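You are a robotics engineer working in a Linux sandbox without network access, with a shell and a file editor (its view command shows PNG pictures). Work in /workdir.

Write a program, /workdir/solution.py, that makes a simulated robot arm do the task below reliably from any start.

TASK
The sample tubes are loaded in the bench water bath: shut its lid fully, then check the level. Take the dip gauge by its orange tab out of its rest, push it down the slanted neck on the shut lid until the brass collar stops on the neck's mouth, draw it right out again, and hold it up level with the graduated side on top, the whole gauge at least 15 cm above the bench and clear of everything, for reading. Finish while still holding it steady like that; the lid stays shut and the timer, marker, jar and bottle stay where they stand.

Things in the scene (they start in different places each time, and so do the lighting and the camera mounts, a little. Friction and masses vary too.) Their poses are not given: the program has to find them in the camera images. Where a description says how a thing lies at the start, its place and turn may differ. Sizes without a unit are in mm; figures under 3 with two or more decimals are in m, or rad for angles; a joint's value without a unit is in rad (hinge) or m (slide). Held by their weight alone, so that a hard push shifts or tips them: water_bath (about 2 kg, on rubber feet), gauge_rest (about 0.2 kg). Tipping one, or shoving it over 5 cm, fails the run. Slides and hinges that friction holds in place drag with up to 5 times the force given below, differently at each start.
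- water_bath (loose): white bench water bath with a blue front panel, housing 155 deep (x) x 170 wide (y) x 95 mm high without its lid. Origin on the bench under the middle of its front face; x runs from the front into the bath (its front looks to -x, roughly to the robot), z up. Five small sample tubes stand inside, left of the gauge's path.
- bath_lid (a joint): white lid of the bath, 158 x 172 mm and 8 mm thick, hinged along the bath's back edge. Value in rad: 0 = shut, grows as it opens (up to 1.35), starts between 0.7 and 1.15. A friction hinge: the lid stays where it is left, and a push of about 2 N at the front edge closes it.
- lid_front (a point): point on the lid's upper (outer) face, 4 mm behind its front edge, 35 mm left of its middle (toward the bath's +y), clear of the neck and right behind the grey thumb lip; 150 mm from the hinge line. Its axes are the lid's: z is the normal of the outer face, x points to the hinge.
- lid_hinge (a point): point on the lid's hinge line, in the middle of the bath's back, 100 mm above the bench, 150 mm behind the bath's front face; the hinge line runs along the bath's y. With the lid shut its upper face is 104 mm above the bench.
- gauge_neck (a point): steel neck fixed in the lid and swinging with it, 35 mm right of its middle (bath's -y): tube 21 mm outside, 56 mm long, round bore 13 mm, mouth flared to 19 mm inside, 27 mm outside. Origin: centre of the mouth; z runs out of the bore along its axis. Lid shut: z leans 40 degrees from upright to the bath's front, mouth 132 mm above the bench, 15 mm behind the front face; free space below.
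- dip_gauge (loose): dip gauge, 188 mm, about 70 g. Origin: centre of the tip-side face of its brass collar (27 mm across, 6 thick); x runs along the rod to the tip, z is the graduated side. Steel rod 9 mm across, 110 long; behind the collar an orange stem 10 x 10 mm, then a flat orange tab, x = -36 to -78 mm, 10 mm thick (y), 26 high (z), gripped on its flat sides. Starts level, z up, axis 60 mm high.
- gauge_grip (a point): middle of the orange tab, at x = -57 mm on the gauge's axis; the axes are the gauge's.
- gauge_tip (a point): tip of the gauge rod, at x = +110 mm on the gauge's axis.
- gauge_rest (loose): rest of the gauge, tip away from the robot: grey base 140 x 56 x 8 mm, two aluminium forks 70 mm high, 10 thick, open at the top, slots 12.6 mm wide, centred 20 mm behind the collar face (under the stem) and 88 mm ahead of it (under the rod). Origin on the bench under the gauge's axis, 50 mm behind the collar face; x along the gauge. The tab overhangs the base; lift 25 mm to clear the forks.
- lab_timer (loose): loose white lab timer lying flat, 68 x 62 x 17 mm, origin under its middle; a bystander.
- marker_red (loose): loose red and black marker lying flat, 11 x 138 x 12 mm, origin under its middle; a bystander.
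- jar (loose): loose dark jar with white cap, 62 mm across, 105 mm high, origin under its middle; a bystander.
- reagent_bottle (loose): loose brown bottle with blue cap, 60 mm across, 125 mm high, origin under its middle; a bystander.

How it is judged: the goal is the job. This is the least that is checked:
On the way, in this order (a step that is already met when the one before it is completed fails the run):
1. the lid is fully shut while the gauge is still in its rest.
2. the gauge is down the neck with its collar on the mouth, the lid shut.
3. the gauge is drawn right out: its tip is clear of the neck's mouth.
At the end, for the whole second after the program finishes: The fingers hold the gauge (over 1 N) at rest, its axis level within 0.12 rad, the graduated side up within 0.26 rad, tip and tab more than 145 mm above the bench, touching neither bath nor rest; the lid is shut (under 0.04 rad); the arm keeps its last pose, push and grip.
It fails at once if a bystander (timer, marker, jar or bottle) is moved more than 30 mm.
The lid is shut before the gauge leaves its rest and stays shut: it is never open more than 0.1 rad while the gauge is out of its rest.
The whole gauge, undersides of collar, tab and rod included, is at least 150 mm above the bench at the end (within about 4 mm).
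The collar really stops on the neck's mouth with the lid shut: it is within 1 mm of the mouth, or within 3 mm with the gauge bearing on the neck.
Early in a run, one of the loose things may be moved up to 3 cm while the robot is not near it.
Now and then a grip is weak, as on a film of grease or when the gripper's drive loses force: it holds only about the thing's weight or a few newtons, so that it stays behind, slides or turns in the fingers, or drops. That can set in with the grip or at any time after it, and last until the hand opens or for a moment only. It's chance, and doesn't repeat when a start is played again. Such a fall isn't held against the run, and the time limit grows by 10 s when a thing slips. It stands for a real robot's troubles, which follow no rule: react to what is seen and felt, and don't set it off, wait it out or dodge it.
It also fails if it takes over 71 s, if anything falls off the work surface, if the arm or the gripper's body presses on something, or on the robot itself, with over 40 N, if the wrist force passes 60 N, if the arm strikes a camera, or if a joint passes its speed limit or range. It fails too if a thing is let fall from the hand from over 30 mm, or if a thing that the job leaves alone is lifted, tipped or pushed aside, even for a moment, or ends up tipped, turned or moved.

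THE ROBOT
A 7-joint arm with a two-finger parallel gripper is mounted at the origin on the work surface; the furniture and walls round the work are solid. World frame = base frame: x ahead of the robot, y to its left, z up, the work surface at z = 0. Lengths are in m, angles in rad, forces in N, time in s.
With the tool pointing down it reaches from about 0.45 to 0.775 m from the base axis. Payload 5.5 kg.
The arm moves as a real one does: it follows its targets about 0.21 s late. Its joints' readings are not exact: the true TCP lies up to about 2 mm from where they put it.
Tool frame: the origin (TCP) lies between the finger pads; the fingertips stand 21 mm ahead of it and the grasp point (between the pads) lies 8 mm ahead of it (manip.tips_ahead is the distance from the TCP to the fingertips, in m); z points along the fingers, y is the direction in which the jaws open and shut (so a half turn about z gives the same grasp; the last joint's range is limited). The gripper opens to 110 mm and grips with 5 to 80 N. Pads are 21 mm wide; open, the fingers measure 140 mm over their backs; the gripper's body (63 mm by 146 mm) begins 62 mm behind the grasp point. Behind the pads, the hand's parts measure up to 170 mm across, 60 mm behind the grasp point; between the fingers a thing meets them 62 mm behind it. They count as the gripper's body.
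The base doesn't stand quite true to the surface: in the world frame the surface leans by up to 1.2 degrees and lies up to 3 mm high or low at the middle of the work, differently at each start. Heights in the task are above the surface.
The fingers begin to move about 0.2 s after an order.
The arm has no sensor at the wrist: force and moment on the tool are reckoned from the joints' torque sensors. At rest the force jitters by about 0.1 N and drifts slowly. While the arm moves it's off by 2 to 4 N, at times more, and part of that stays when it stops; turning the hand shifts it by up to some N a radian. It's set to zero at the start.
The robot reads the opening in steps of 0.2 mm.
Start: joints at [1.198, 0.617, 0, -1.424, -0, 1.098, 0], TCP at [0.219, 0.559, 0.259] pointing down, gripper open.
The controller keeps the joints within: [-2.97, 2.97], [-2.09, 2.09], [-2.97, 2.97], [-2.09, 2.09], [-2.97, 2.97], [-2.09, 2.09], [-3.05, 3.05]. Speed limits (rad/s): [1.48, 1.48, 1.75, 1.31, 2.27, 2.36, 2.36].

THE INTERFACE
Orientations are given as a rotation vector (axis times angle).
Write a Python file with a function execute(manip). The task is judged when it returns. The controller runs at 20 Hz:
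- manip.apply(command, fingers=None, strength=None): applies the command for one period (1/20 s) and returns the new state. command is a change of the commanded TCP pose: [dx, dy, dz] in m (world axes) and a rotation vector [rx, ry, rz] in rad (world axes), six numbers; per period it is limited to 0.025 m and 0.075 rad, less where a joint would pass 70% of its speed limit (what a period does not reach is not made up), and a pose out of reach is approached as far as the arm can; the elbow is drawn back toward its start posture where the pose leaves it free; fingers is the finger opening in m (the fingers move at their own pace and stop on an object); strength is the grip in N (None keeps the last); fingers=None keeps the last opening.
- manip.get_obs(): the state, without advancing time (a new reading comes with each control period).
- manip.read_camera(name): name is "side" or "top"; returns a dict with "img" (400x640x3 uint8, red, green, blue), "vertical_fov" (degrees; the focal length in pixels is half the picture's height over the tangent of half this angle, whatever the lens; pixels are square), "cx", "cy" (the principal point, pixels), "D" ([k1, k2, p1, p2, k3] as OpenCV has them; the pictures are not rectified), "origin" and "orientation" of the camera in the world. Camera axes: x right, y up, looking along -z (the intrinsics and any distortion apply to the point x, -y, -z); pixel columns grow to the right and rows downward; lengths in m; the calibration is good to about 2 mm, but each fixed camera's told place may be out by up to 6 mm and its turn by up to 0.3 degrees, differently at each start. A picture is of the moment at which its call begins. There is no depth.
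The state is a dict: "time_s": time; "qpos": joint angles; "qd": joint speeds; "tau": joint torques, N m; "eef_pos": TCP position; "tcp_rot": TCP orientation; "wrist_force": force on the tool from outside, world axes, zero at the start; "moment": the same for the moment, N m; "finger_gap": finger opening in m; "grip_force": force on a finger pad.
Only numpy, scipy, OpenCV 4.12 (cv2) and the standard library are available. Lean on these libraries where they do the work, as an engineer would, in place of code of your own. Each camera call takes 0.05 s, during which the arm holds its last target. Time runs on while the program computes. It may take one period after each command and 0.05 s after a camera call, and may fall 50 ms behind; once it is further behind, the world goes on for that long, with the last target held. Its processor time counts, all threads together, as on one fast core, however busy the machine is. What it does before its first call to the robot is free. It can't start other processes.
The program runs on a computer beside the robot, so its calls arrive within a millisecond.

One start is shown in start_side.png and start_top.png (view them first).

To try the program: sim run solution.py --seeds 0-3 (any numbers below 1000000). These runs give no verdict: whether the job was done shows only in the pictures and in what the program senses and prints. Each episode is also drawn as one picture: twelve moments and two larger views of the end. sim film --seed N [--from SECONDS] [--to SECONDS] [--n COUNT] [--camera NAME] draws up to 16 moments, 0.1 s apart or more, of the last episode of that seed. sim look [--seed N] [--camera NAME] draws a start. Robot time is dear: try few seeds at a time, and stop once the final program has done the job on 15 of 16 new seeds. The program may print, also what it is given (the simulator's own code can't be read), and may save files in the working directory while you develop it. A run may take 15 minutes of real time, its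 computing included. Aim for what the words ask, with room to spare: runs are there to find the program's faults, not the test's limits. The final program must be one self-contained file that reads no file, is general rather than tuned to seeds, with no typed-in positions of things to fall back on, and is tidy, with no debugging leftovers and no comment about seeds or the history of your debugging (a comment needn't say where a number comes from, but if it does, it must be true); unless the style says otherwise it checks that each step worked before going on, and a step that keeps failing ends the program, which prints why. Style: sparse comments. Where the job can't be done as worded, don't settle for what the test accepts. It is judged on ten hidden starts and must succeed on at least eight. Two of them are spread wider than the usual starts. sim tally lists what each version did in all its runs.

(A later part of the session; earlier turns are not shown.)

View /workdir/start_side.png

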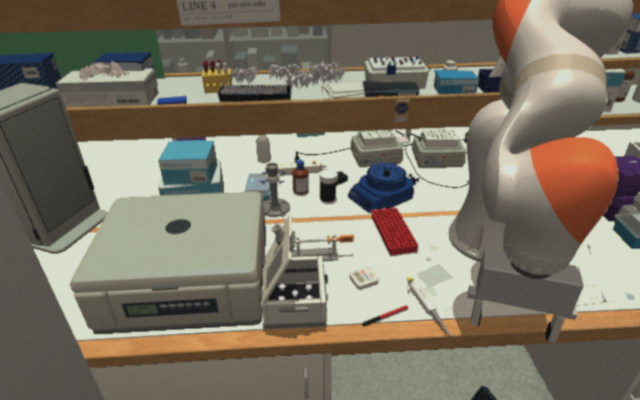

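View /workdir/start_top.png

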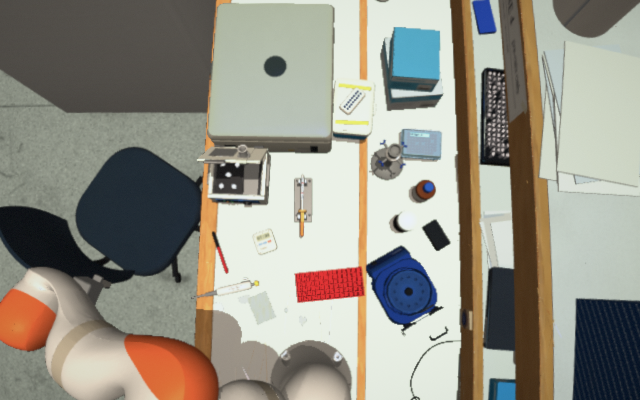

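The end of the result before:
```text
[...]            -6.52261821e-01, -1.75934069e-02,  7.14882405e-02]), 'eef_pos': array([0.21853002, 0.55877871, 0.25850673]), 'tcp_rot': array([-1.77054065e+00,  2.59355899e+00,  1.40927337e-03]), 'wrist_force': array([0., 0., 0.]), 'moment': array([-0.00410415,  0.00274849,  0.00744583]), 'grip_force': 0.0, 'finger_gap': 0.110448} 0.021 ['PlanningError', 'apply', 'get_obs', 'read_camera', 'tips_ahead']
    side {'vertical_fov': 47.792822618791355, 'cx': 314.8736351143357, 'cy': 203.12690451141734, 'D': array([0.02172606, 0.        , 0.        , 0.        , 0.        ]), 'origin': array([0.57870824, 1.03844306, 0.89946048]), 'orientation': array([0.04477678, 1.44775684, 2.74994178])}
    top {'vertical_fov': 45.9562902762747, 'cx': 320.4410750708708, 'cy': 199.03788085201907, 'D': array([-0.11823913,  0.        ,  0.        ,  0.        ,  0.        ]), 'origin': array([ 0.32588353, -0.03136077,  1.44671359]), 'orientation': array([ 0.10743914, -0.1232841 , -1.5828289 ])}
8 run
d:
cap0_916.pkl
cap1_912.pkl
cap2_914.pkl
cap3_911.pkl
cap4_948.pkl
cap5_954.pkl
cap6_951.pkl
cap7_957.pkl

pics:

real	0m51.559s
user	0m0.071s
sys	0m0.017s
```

```bash
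cd /workdir; cat > lib.py <<'E'
import numpy as np, cv2, pickle, glob
from scipy.spatial.transform import Rotation as Rot
class Cam:
    def __init__(s,d):
        s.img=d['img']; f=200/np.tan(np.radians(d['vertical_fov'])/2)
        s.K=np.array([[f,0,d['cx']],[0,f,d['cy']],[0,0,1]]); s.D=np.array(d['D'],float); s.o=np.array(d['origin'])
        s.R=Rot.from_rotvec(d['orientation']).as_matrix()@np.diag([1,-1,-1])
    def proj(s,P):
        P=np.asarray(P,float); c=(P.reshape(-1,3)-s.o)@s.R
        return cv2.projectPoints(c,np.zeros(3),np.zeros(3),s.K,s.D)[0].reshape(P.shape[:-1]+(2,))
    def at(s,uv,z):
        n=cv2.undistortPoints(np.array(uv,float).reshape(-1,1,2),s.K,s.D).reshape(-1,2)
        d=np.c_[n,np.ones(len(n))]@s.R.T
        return s.o+d*((z-s.o[2])/d[:,2])[:,None]
def ortho(c,z,x0=.25,x1=.85,y0=-.25,y1=.45,r=.001):
    X,Y=np.meshgrid(np.arange(x1,x0,-r),np.arange(y1,y0,-r),indexing='ij')
    uv=c.proj(np.stack([X,Y,X*0+z],-1)).astype(np.float32)
    return cv2.remap(c.img,uv[...,0],uv[...,1],cv2.INTER_CUBIC)
E
python3 -c "
from lib import *
L=[pickle.load(open(f,'rb')) for f in sorted(glob.glob('d/cap*'))]
T=[];S=[]
for o,fr in L:
    print(fr[0]['top']['origin'])
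    T.append(cv2.resize(fr[0]['top']['img'][110:290,170:390],None,fx=2.2,fy=2.2,interpolation=cv2.INTER_CUBIC))
    S.append(cv2.resize(fr[0]['side']['img'][170:350,210:430],None,fx=2.2,fy=2.2,interpolation=cv2.INTER_CUBIC))
cv2.imwrite('z.png',cv2.vconcat([cv2.hconcat(T[:4]),cv2.hconcat(S[:4]),cv2.hconcat(T[4:]),cv2.hconcat(S[4:])])[...,::-1])
fr=L[0][1];print((fr[0]['top']['img'].astype(float)-fr[1]['top']['img']).std())
"
```

View /workdir/z.png

```text
[ 0.31044016 -0.033208    1.46768508]
[ 0.3621665  -0.01519693  1.4531987 ]
[ 0.33885275 -0.02232245  1.4576988 ]
[ 0.31919266 -0.04482824  1.47776294]
[ 0.35733841 -0.01346742  1.45203884]
[ 0.34361933 -0.04226924  1.48303162]
[ 0.31528413 -0.04377139  1.47607102]
[ 0.32588353 -0.03136077  1.44671359]
1.0915838127272053
```

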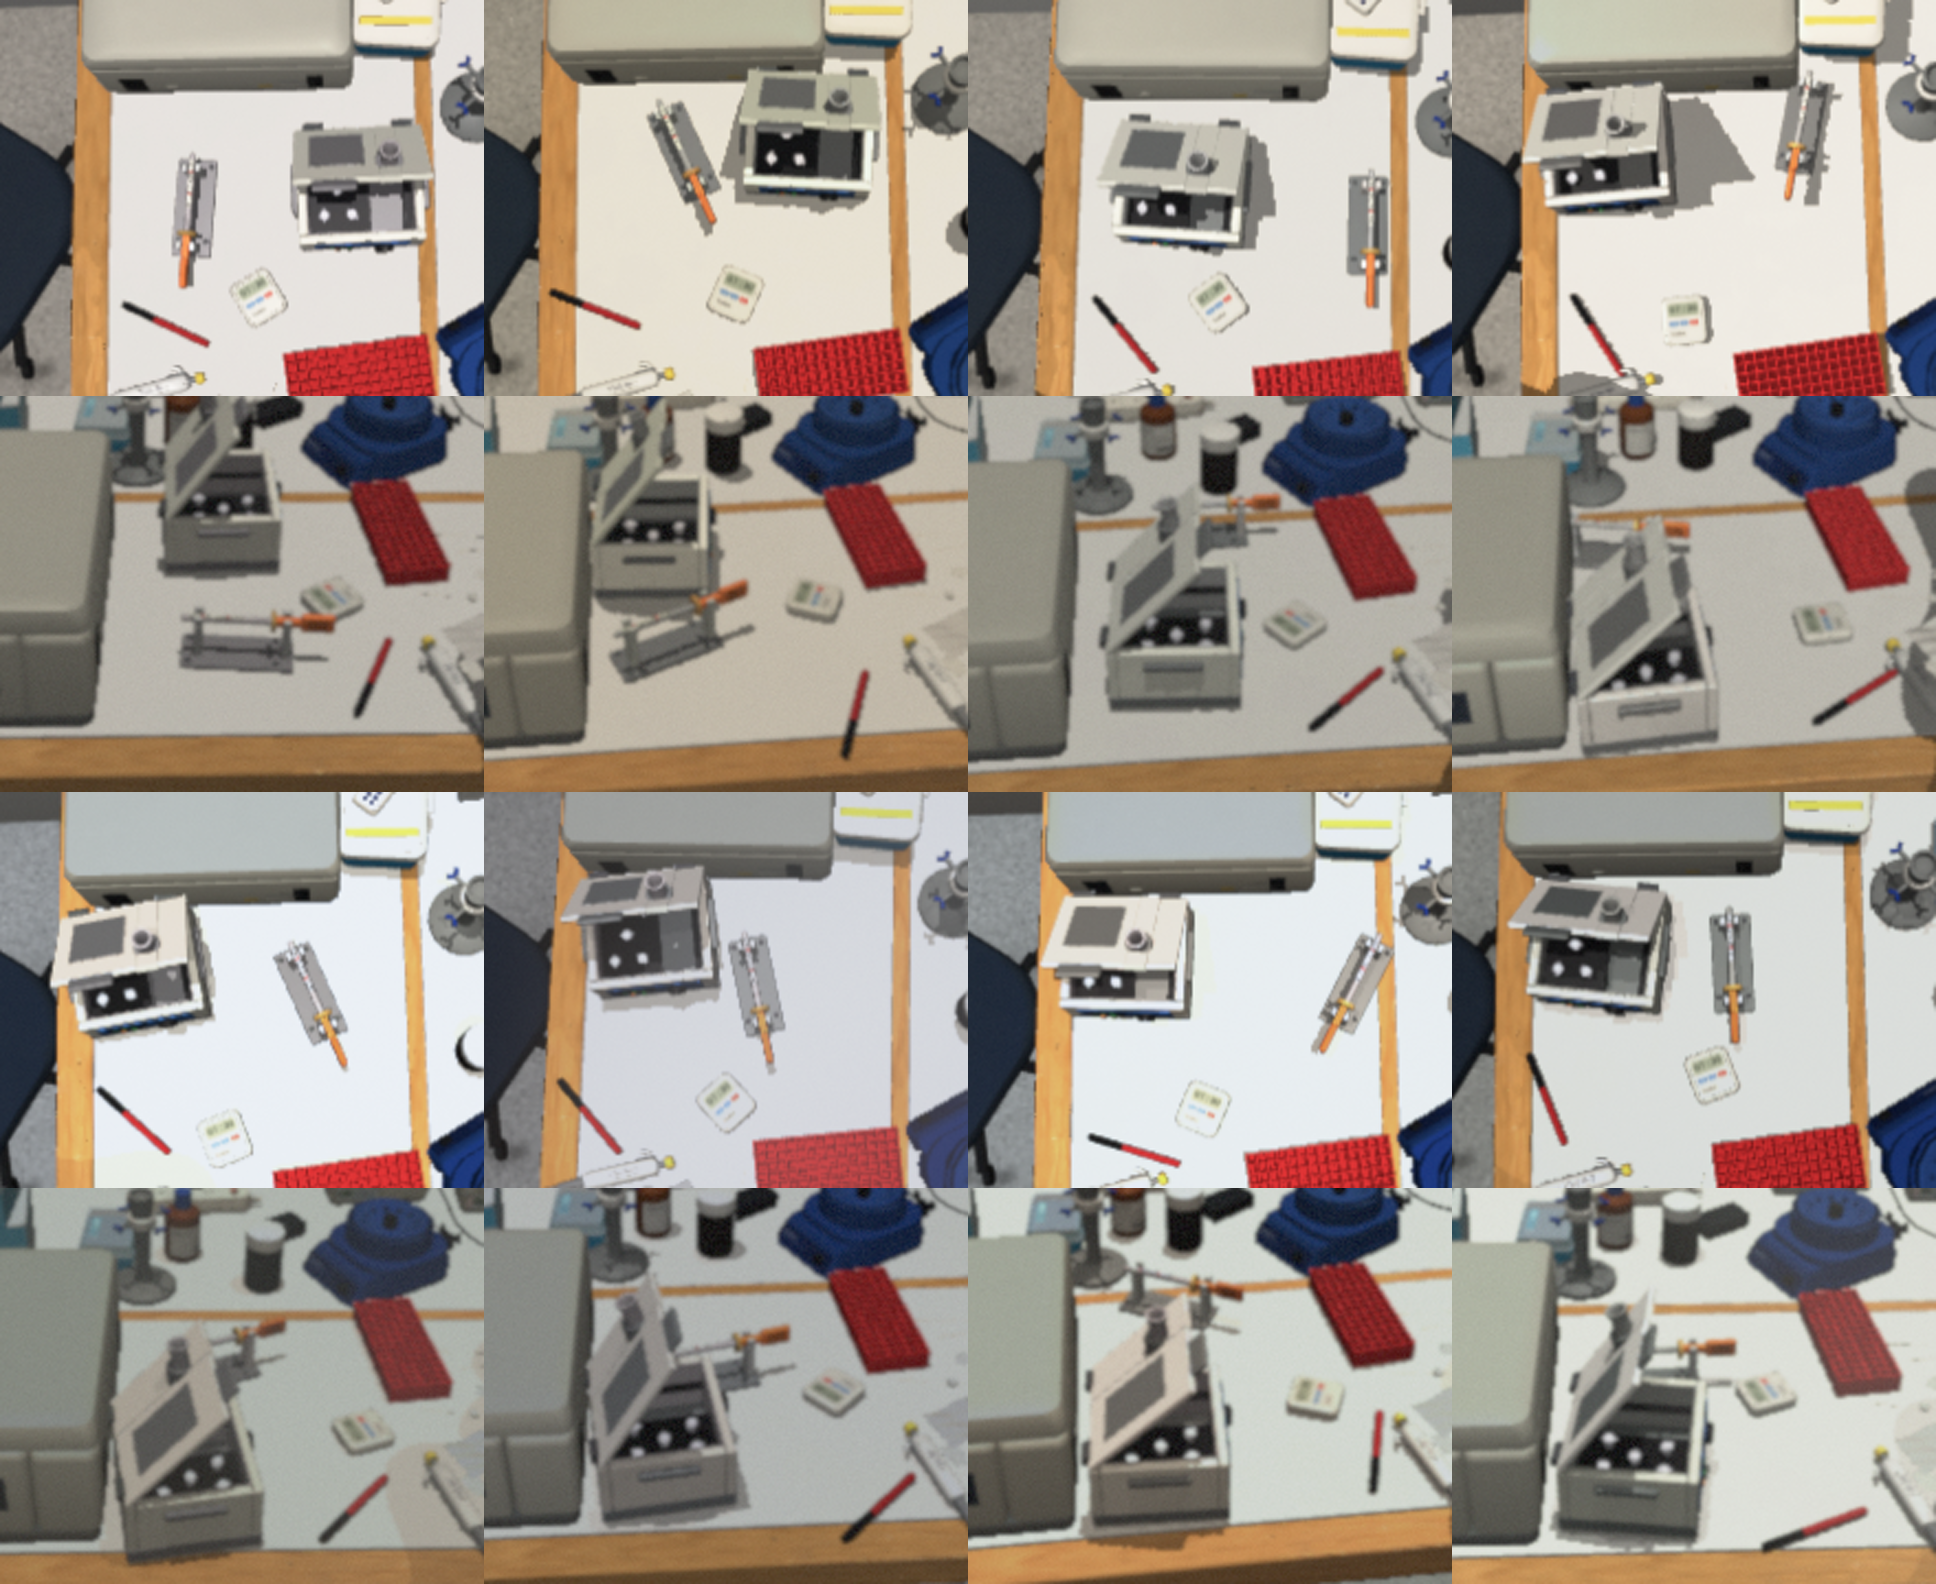

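```bash
cd /workdir; python3 -c "
from lib import *
L=[pickle.load(open(f,'rb')) for f in sorted(glob.glob('d/cap*'))]
T=[];S=[]
for k,(t,s) in {2:((205,150),(250,200)),6:((195,145),(235,210)),1:((275,130),(240,165))}.items():
    fr=L[k][1]
    a=np.mean([f['top']['img'] for f in fr],0).astype('uint8');b=np.mean([f['side']['img'] for f in fr],0).astype('uint8')
    T.append(cv2.resize(a[t[1]:t[1]+90,t[0]:t[0]+90],None,fx=7,fy=7,interpolation=cv2.INTER_CUBIC))
    S.append(cv2.resize(b[s[1]:s[1]+125,s[0]:s[0]+90],None,fx=7,fy=7,interpolation=cv2.INTER_CUBIC))
cv2.imwrite('z.png',cv2.vconcat([cv2.hconcat(T),cv2.hconcat(S)])[...,::-1])
O=[ortho(Cam(fr[0]['top']),.095,.35,.85,-.2,.45)  for o,fr in L]
for im in O:
    im[::100,:]=(255,0,255);im[:,50::100]=(255,0,255)
cv2.imwrite('z2.png',cv2.vconcat([cv2.hconcat(O[:3]),cv2.hconcat(O[3:6]),cv2.hconcat(O[5:])])[...,::-1])
"
```

View /workdir/z.png

View /workdir/z2.png

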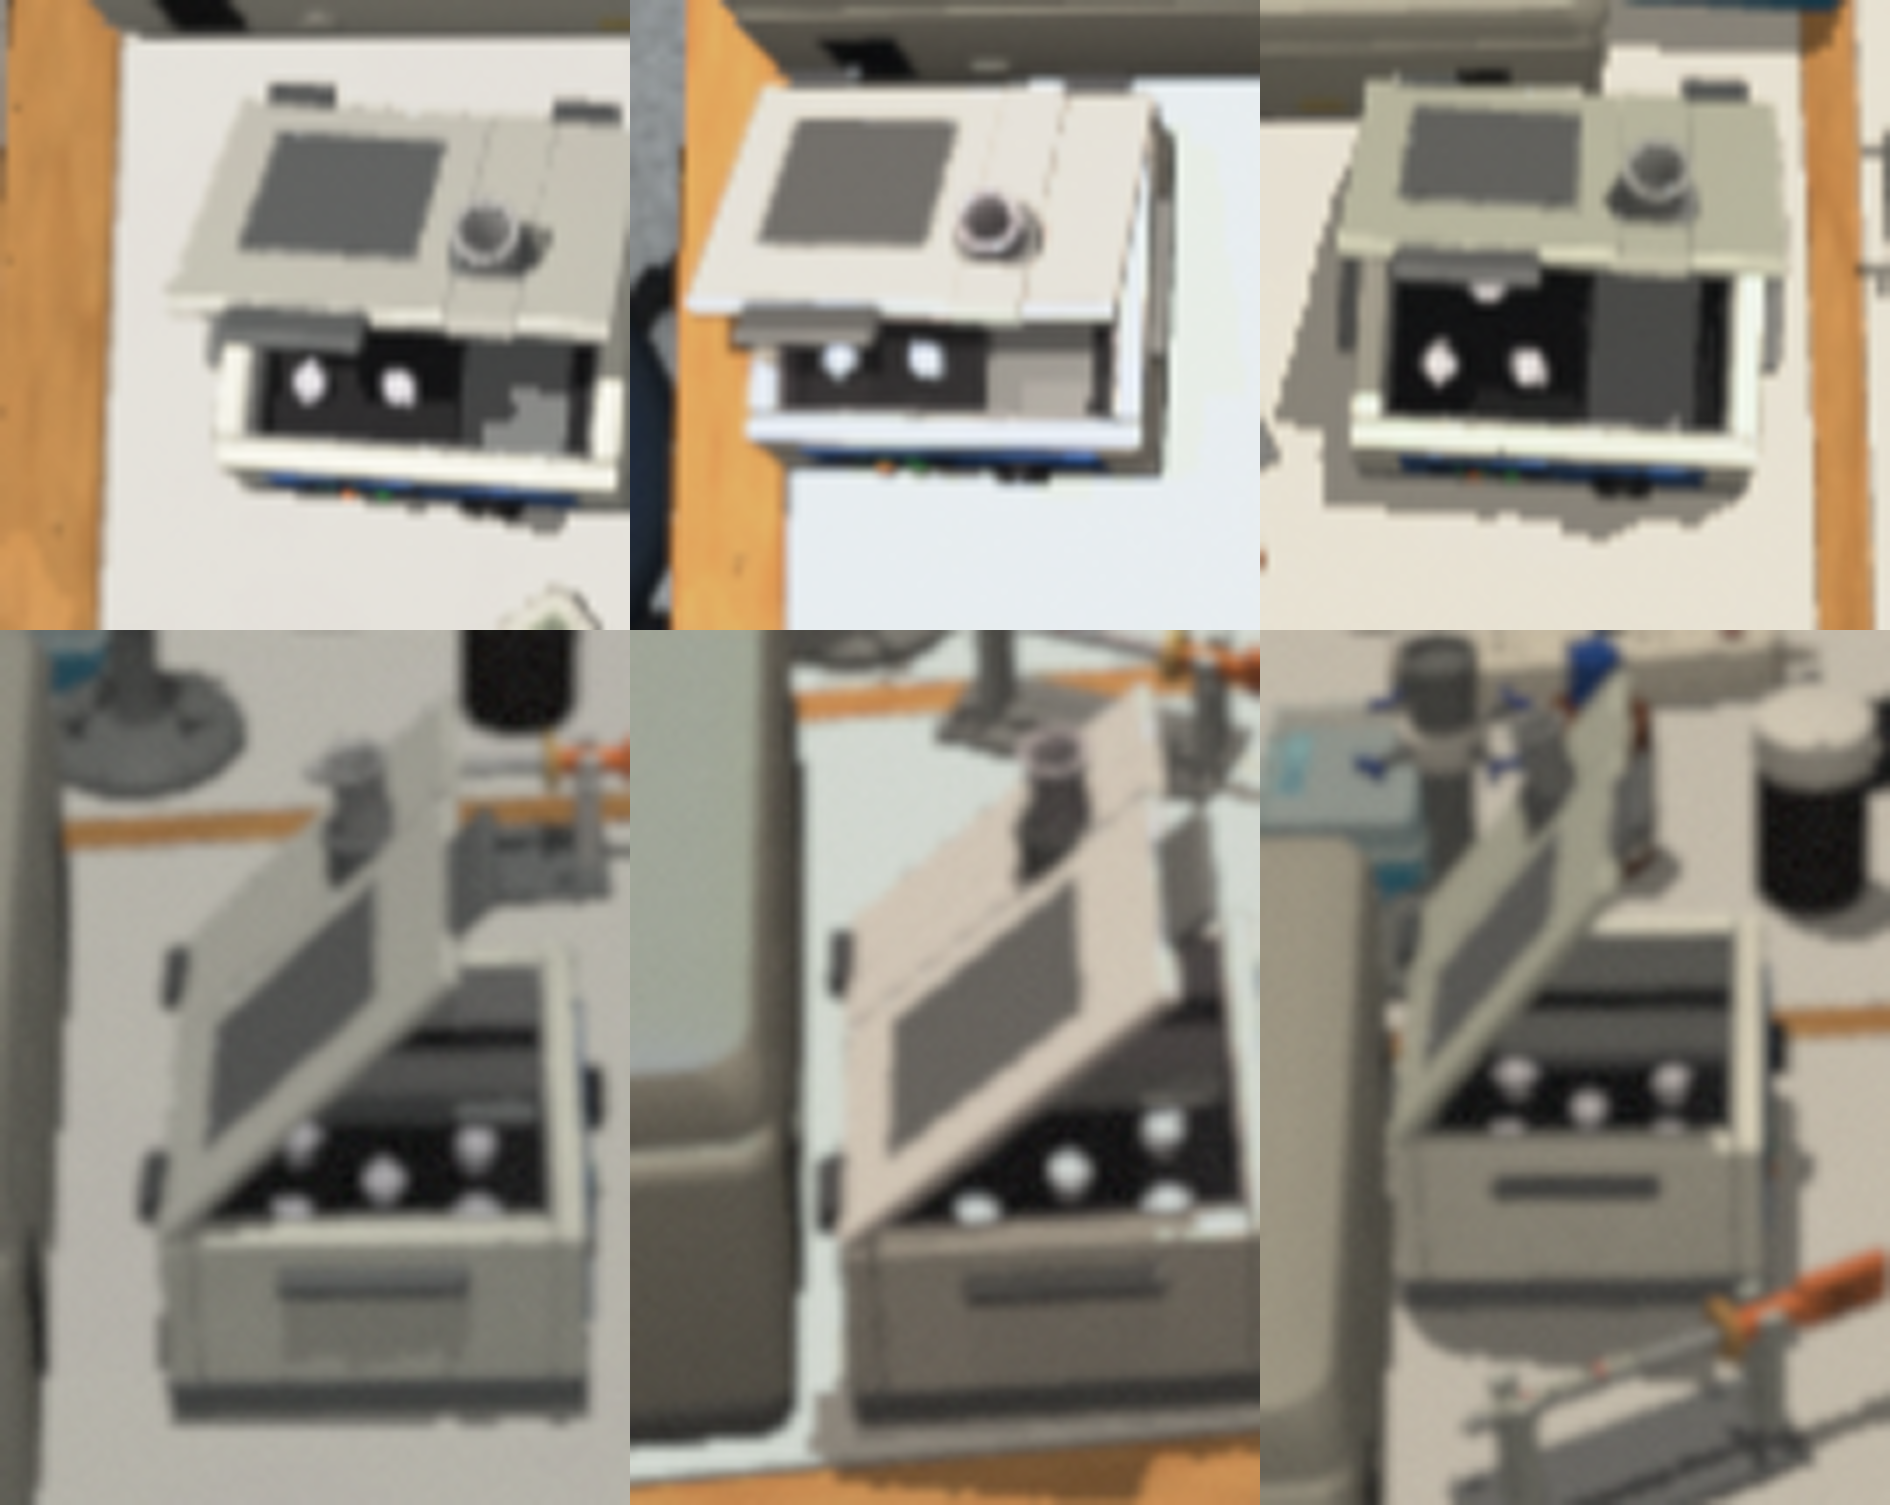

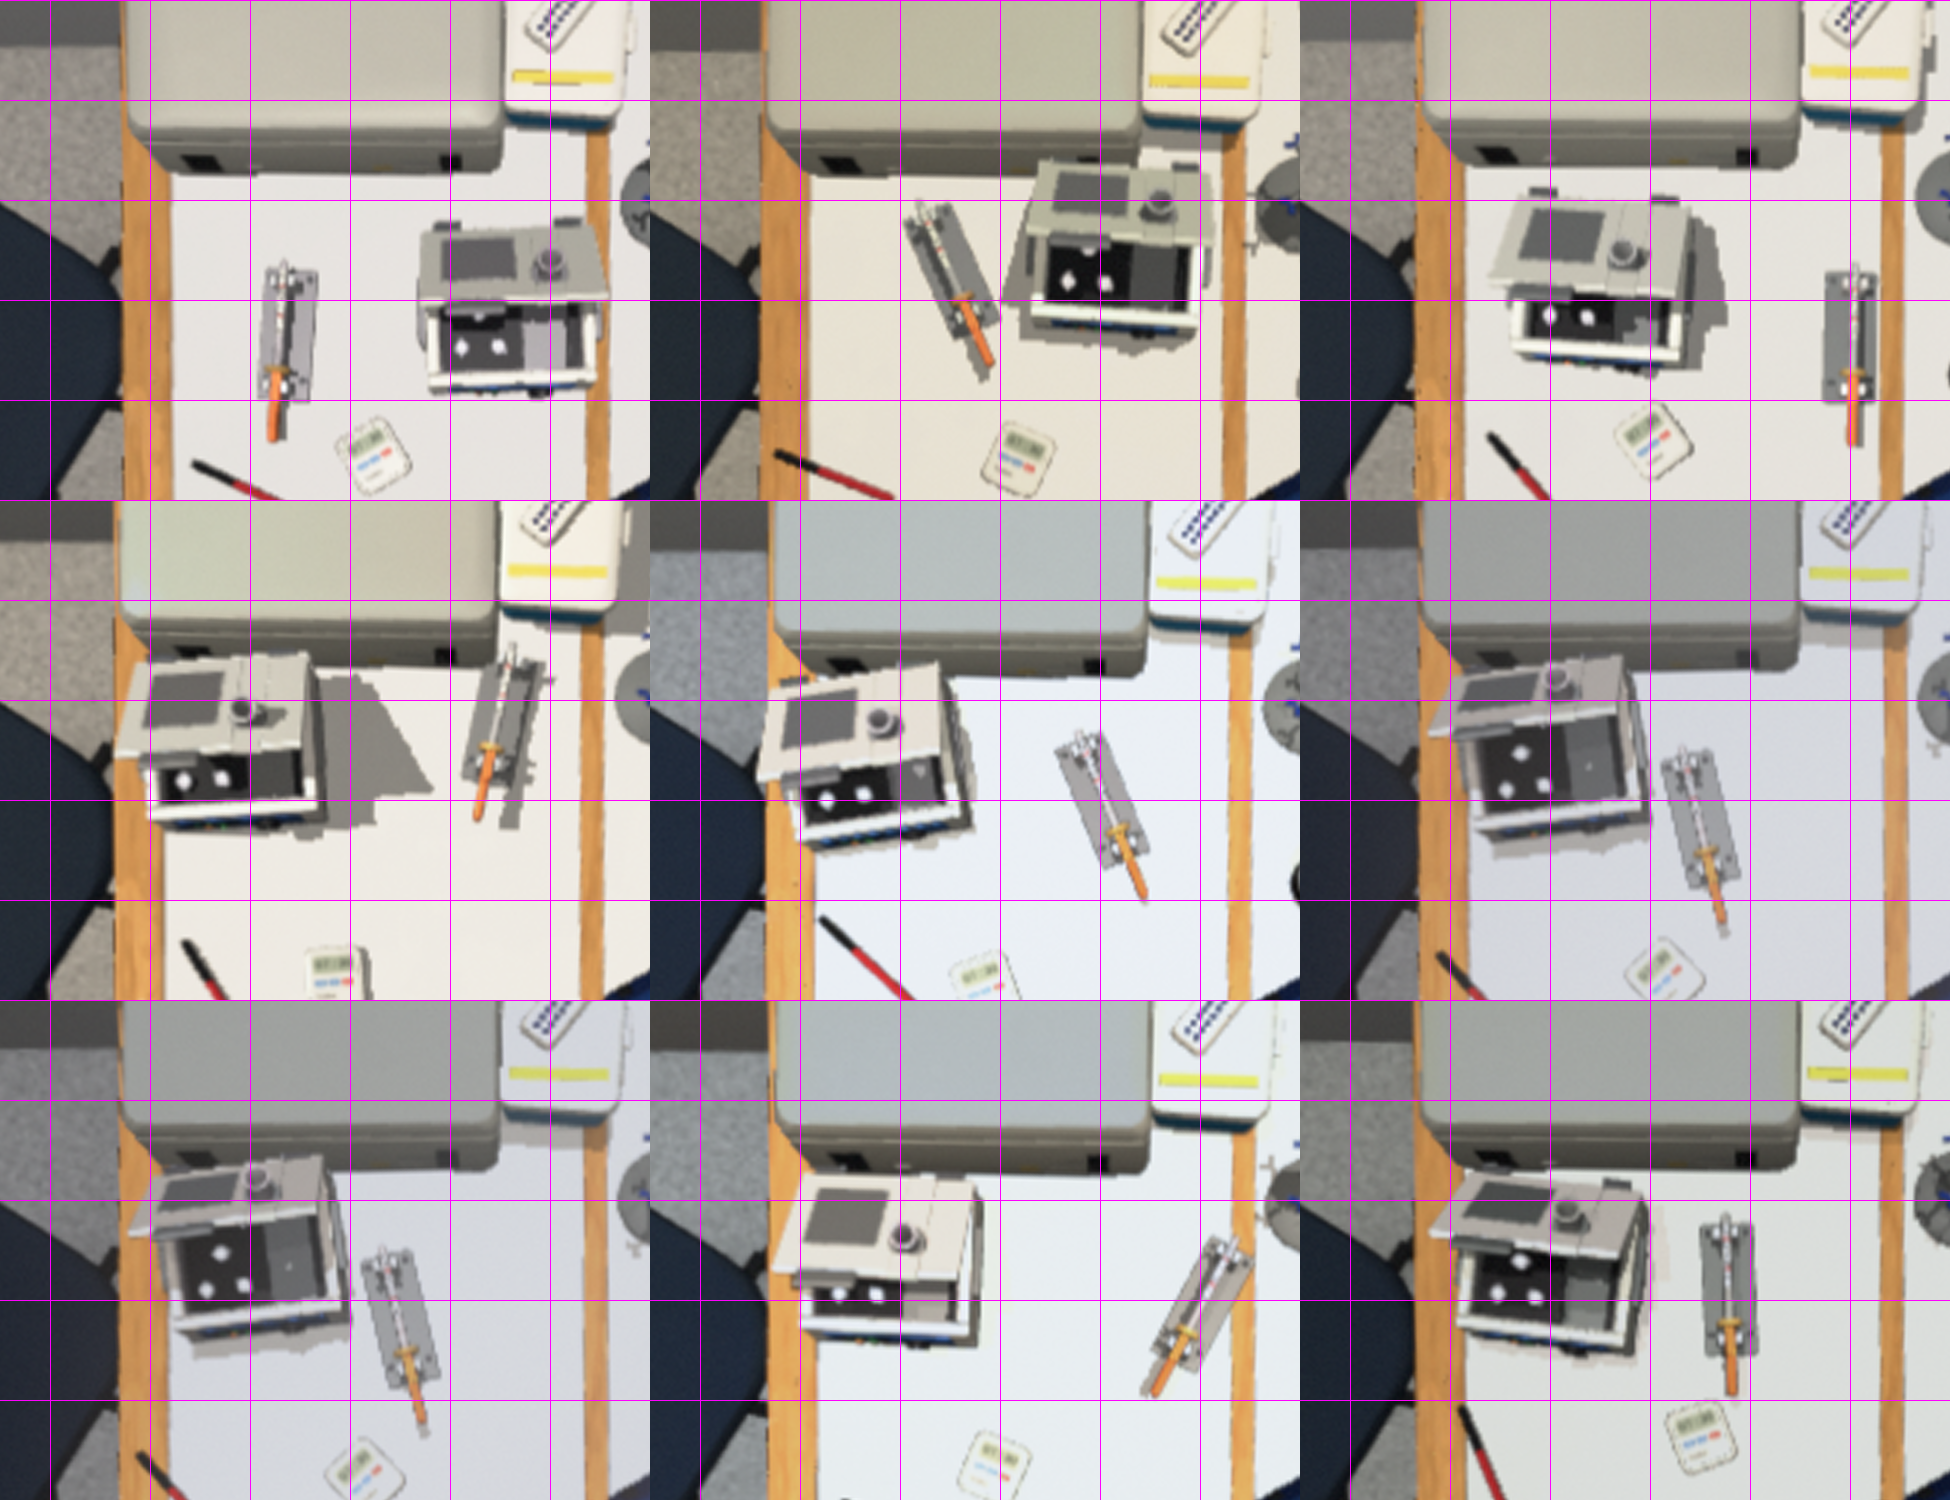

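```bash
cd /workdir; cat > m1.py <<'E'
from lib import *
from scipy.optimize import least_squares
L=[pickle.load(open(f,'rb')) for f in sorted(glob.glob('d/cap*'))]
fr=L[6][1];T=Cam(fr[0]['top']);S=Cam(fr[0]['side'])
tp=lambda X,Y:np.array([195+(X-630+.5)/7-.5,145+(Y+.5)/7-.5])
sp=lambda X,Y:np.array([235+(X-630+.5)/7-.5,210+(Y-630+.5)/7-.5])
def B(p,P): return Rot.from_euler('z',p[2]).apply(P)+[p[0],p[1],0]
def Ld(p,P): return B(p,Rot.from_euler('y',p[3]).apply(P)+[.15,0,.1])
lp=np.array([[.004,.086,.004],[.004,-.086,.004],[-.154,-.086,.004],[-.154,.086,.004],[-.135,-.035,.032]])
lu=np.array([tp(765,88),tp(1150,95),tp(1110,307),tp(692,297),tp(988,222)])
bp=np.array([[0,.085,.095],[0,-.085,.095],[0,-.085,0]]);bu=np.array([tp(750,437),tp(1140,446),tp(1162,474)])
r=least_squares(lambda p:np.r_[(T.proj(Ld(p,lp))-lu).ravel(),(T.proj(B(p,bp))-bu).ravel()],[.5,.2,0,.8]);p=r.x;print(p,r.fun.round(1))
def rect(c,f,u0,u1,v0,v1,off=0):
    U,V=np.meshgrid(np.arange(u0,u1,.00033333),np.arange(v0,v1,.00033333),indexing='ij')
    uv=(c.proj(f(U.ravel(),V.ravel()))+off).reshape(U.shape+(2,)).astype('f4')
    im=cv2.remap(c.img,uv[...,0],uv[...,1],cv2.INTER_CUBIC); im[::60,::3]=(255,0,255);im[::3,::60]=(255,0,255);return im[:595,:595]
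slp=np.array([[.004,.086,.004],[-.154,.086,.004],[-.154,-.086,.004],[-.135,-.035,.032]]);su=np.array([sp(838,1236),sp(1163,995),sp(1140,688),sp(1053,750)])
d=su-S.proj(Ld(p,slp));print(d);off=d.mean(0)
lid=lambda u,v:Ld(p,np.c_[u,v,0*u+.004])
ims=[rect(T,lid,-.18,.02,-.1,.1),rect(S,lid,-.18,.02,-.1,.1,off),rect(T,lambda u,v:B(p,np.c_[u,v,0*u+.095]),-.02,.18,-.1,.1)]
im2=[rect(S,lambda u,v:B(p,np.c_[v,0*u+.085,u]),-.04,.16,-.02,.18,off),rect(S,lambda u,v:B(p,np.c_[u,v,0*u+.095]),-.02,.18,-.1,.1,off),rect(T,lambda u,v:B(p,np.c_[0*u,v,u]),-.04,.16,-.1,.1)]
cv2.imwrite('z.png',cv2.vconcat([cv2.hconcat(ims),cv2.hconcat(im2)])[...,::-1])
E
python3 m1.py
```

View /workdir/z.png

```text
[ 0.51844241  0.21583228 -0.04168765  0.74623867] [-0.2 -0.7  1.1 -1.   0.4  0.1 -1.5  0.5 -0.5 -0.4 -0.4  0.5  0.3  0.3
  1.   0.5]
[[ 0.76000527 -2.29940672]
 [-0.33861855 -1.30774309]
 [-0.47015483  0.82780217]
 [-0.35309467 -0.95272052]]
```

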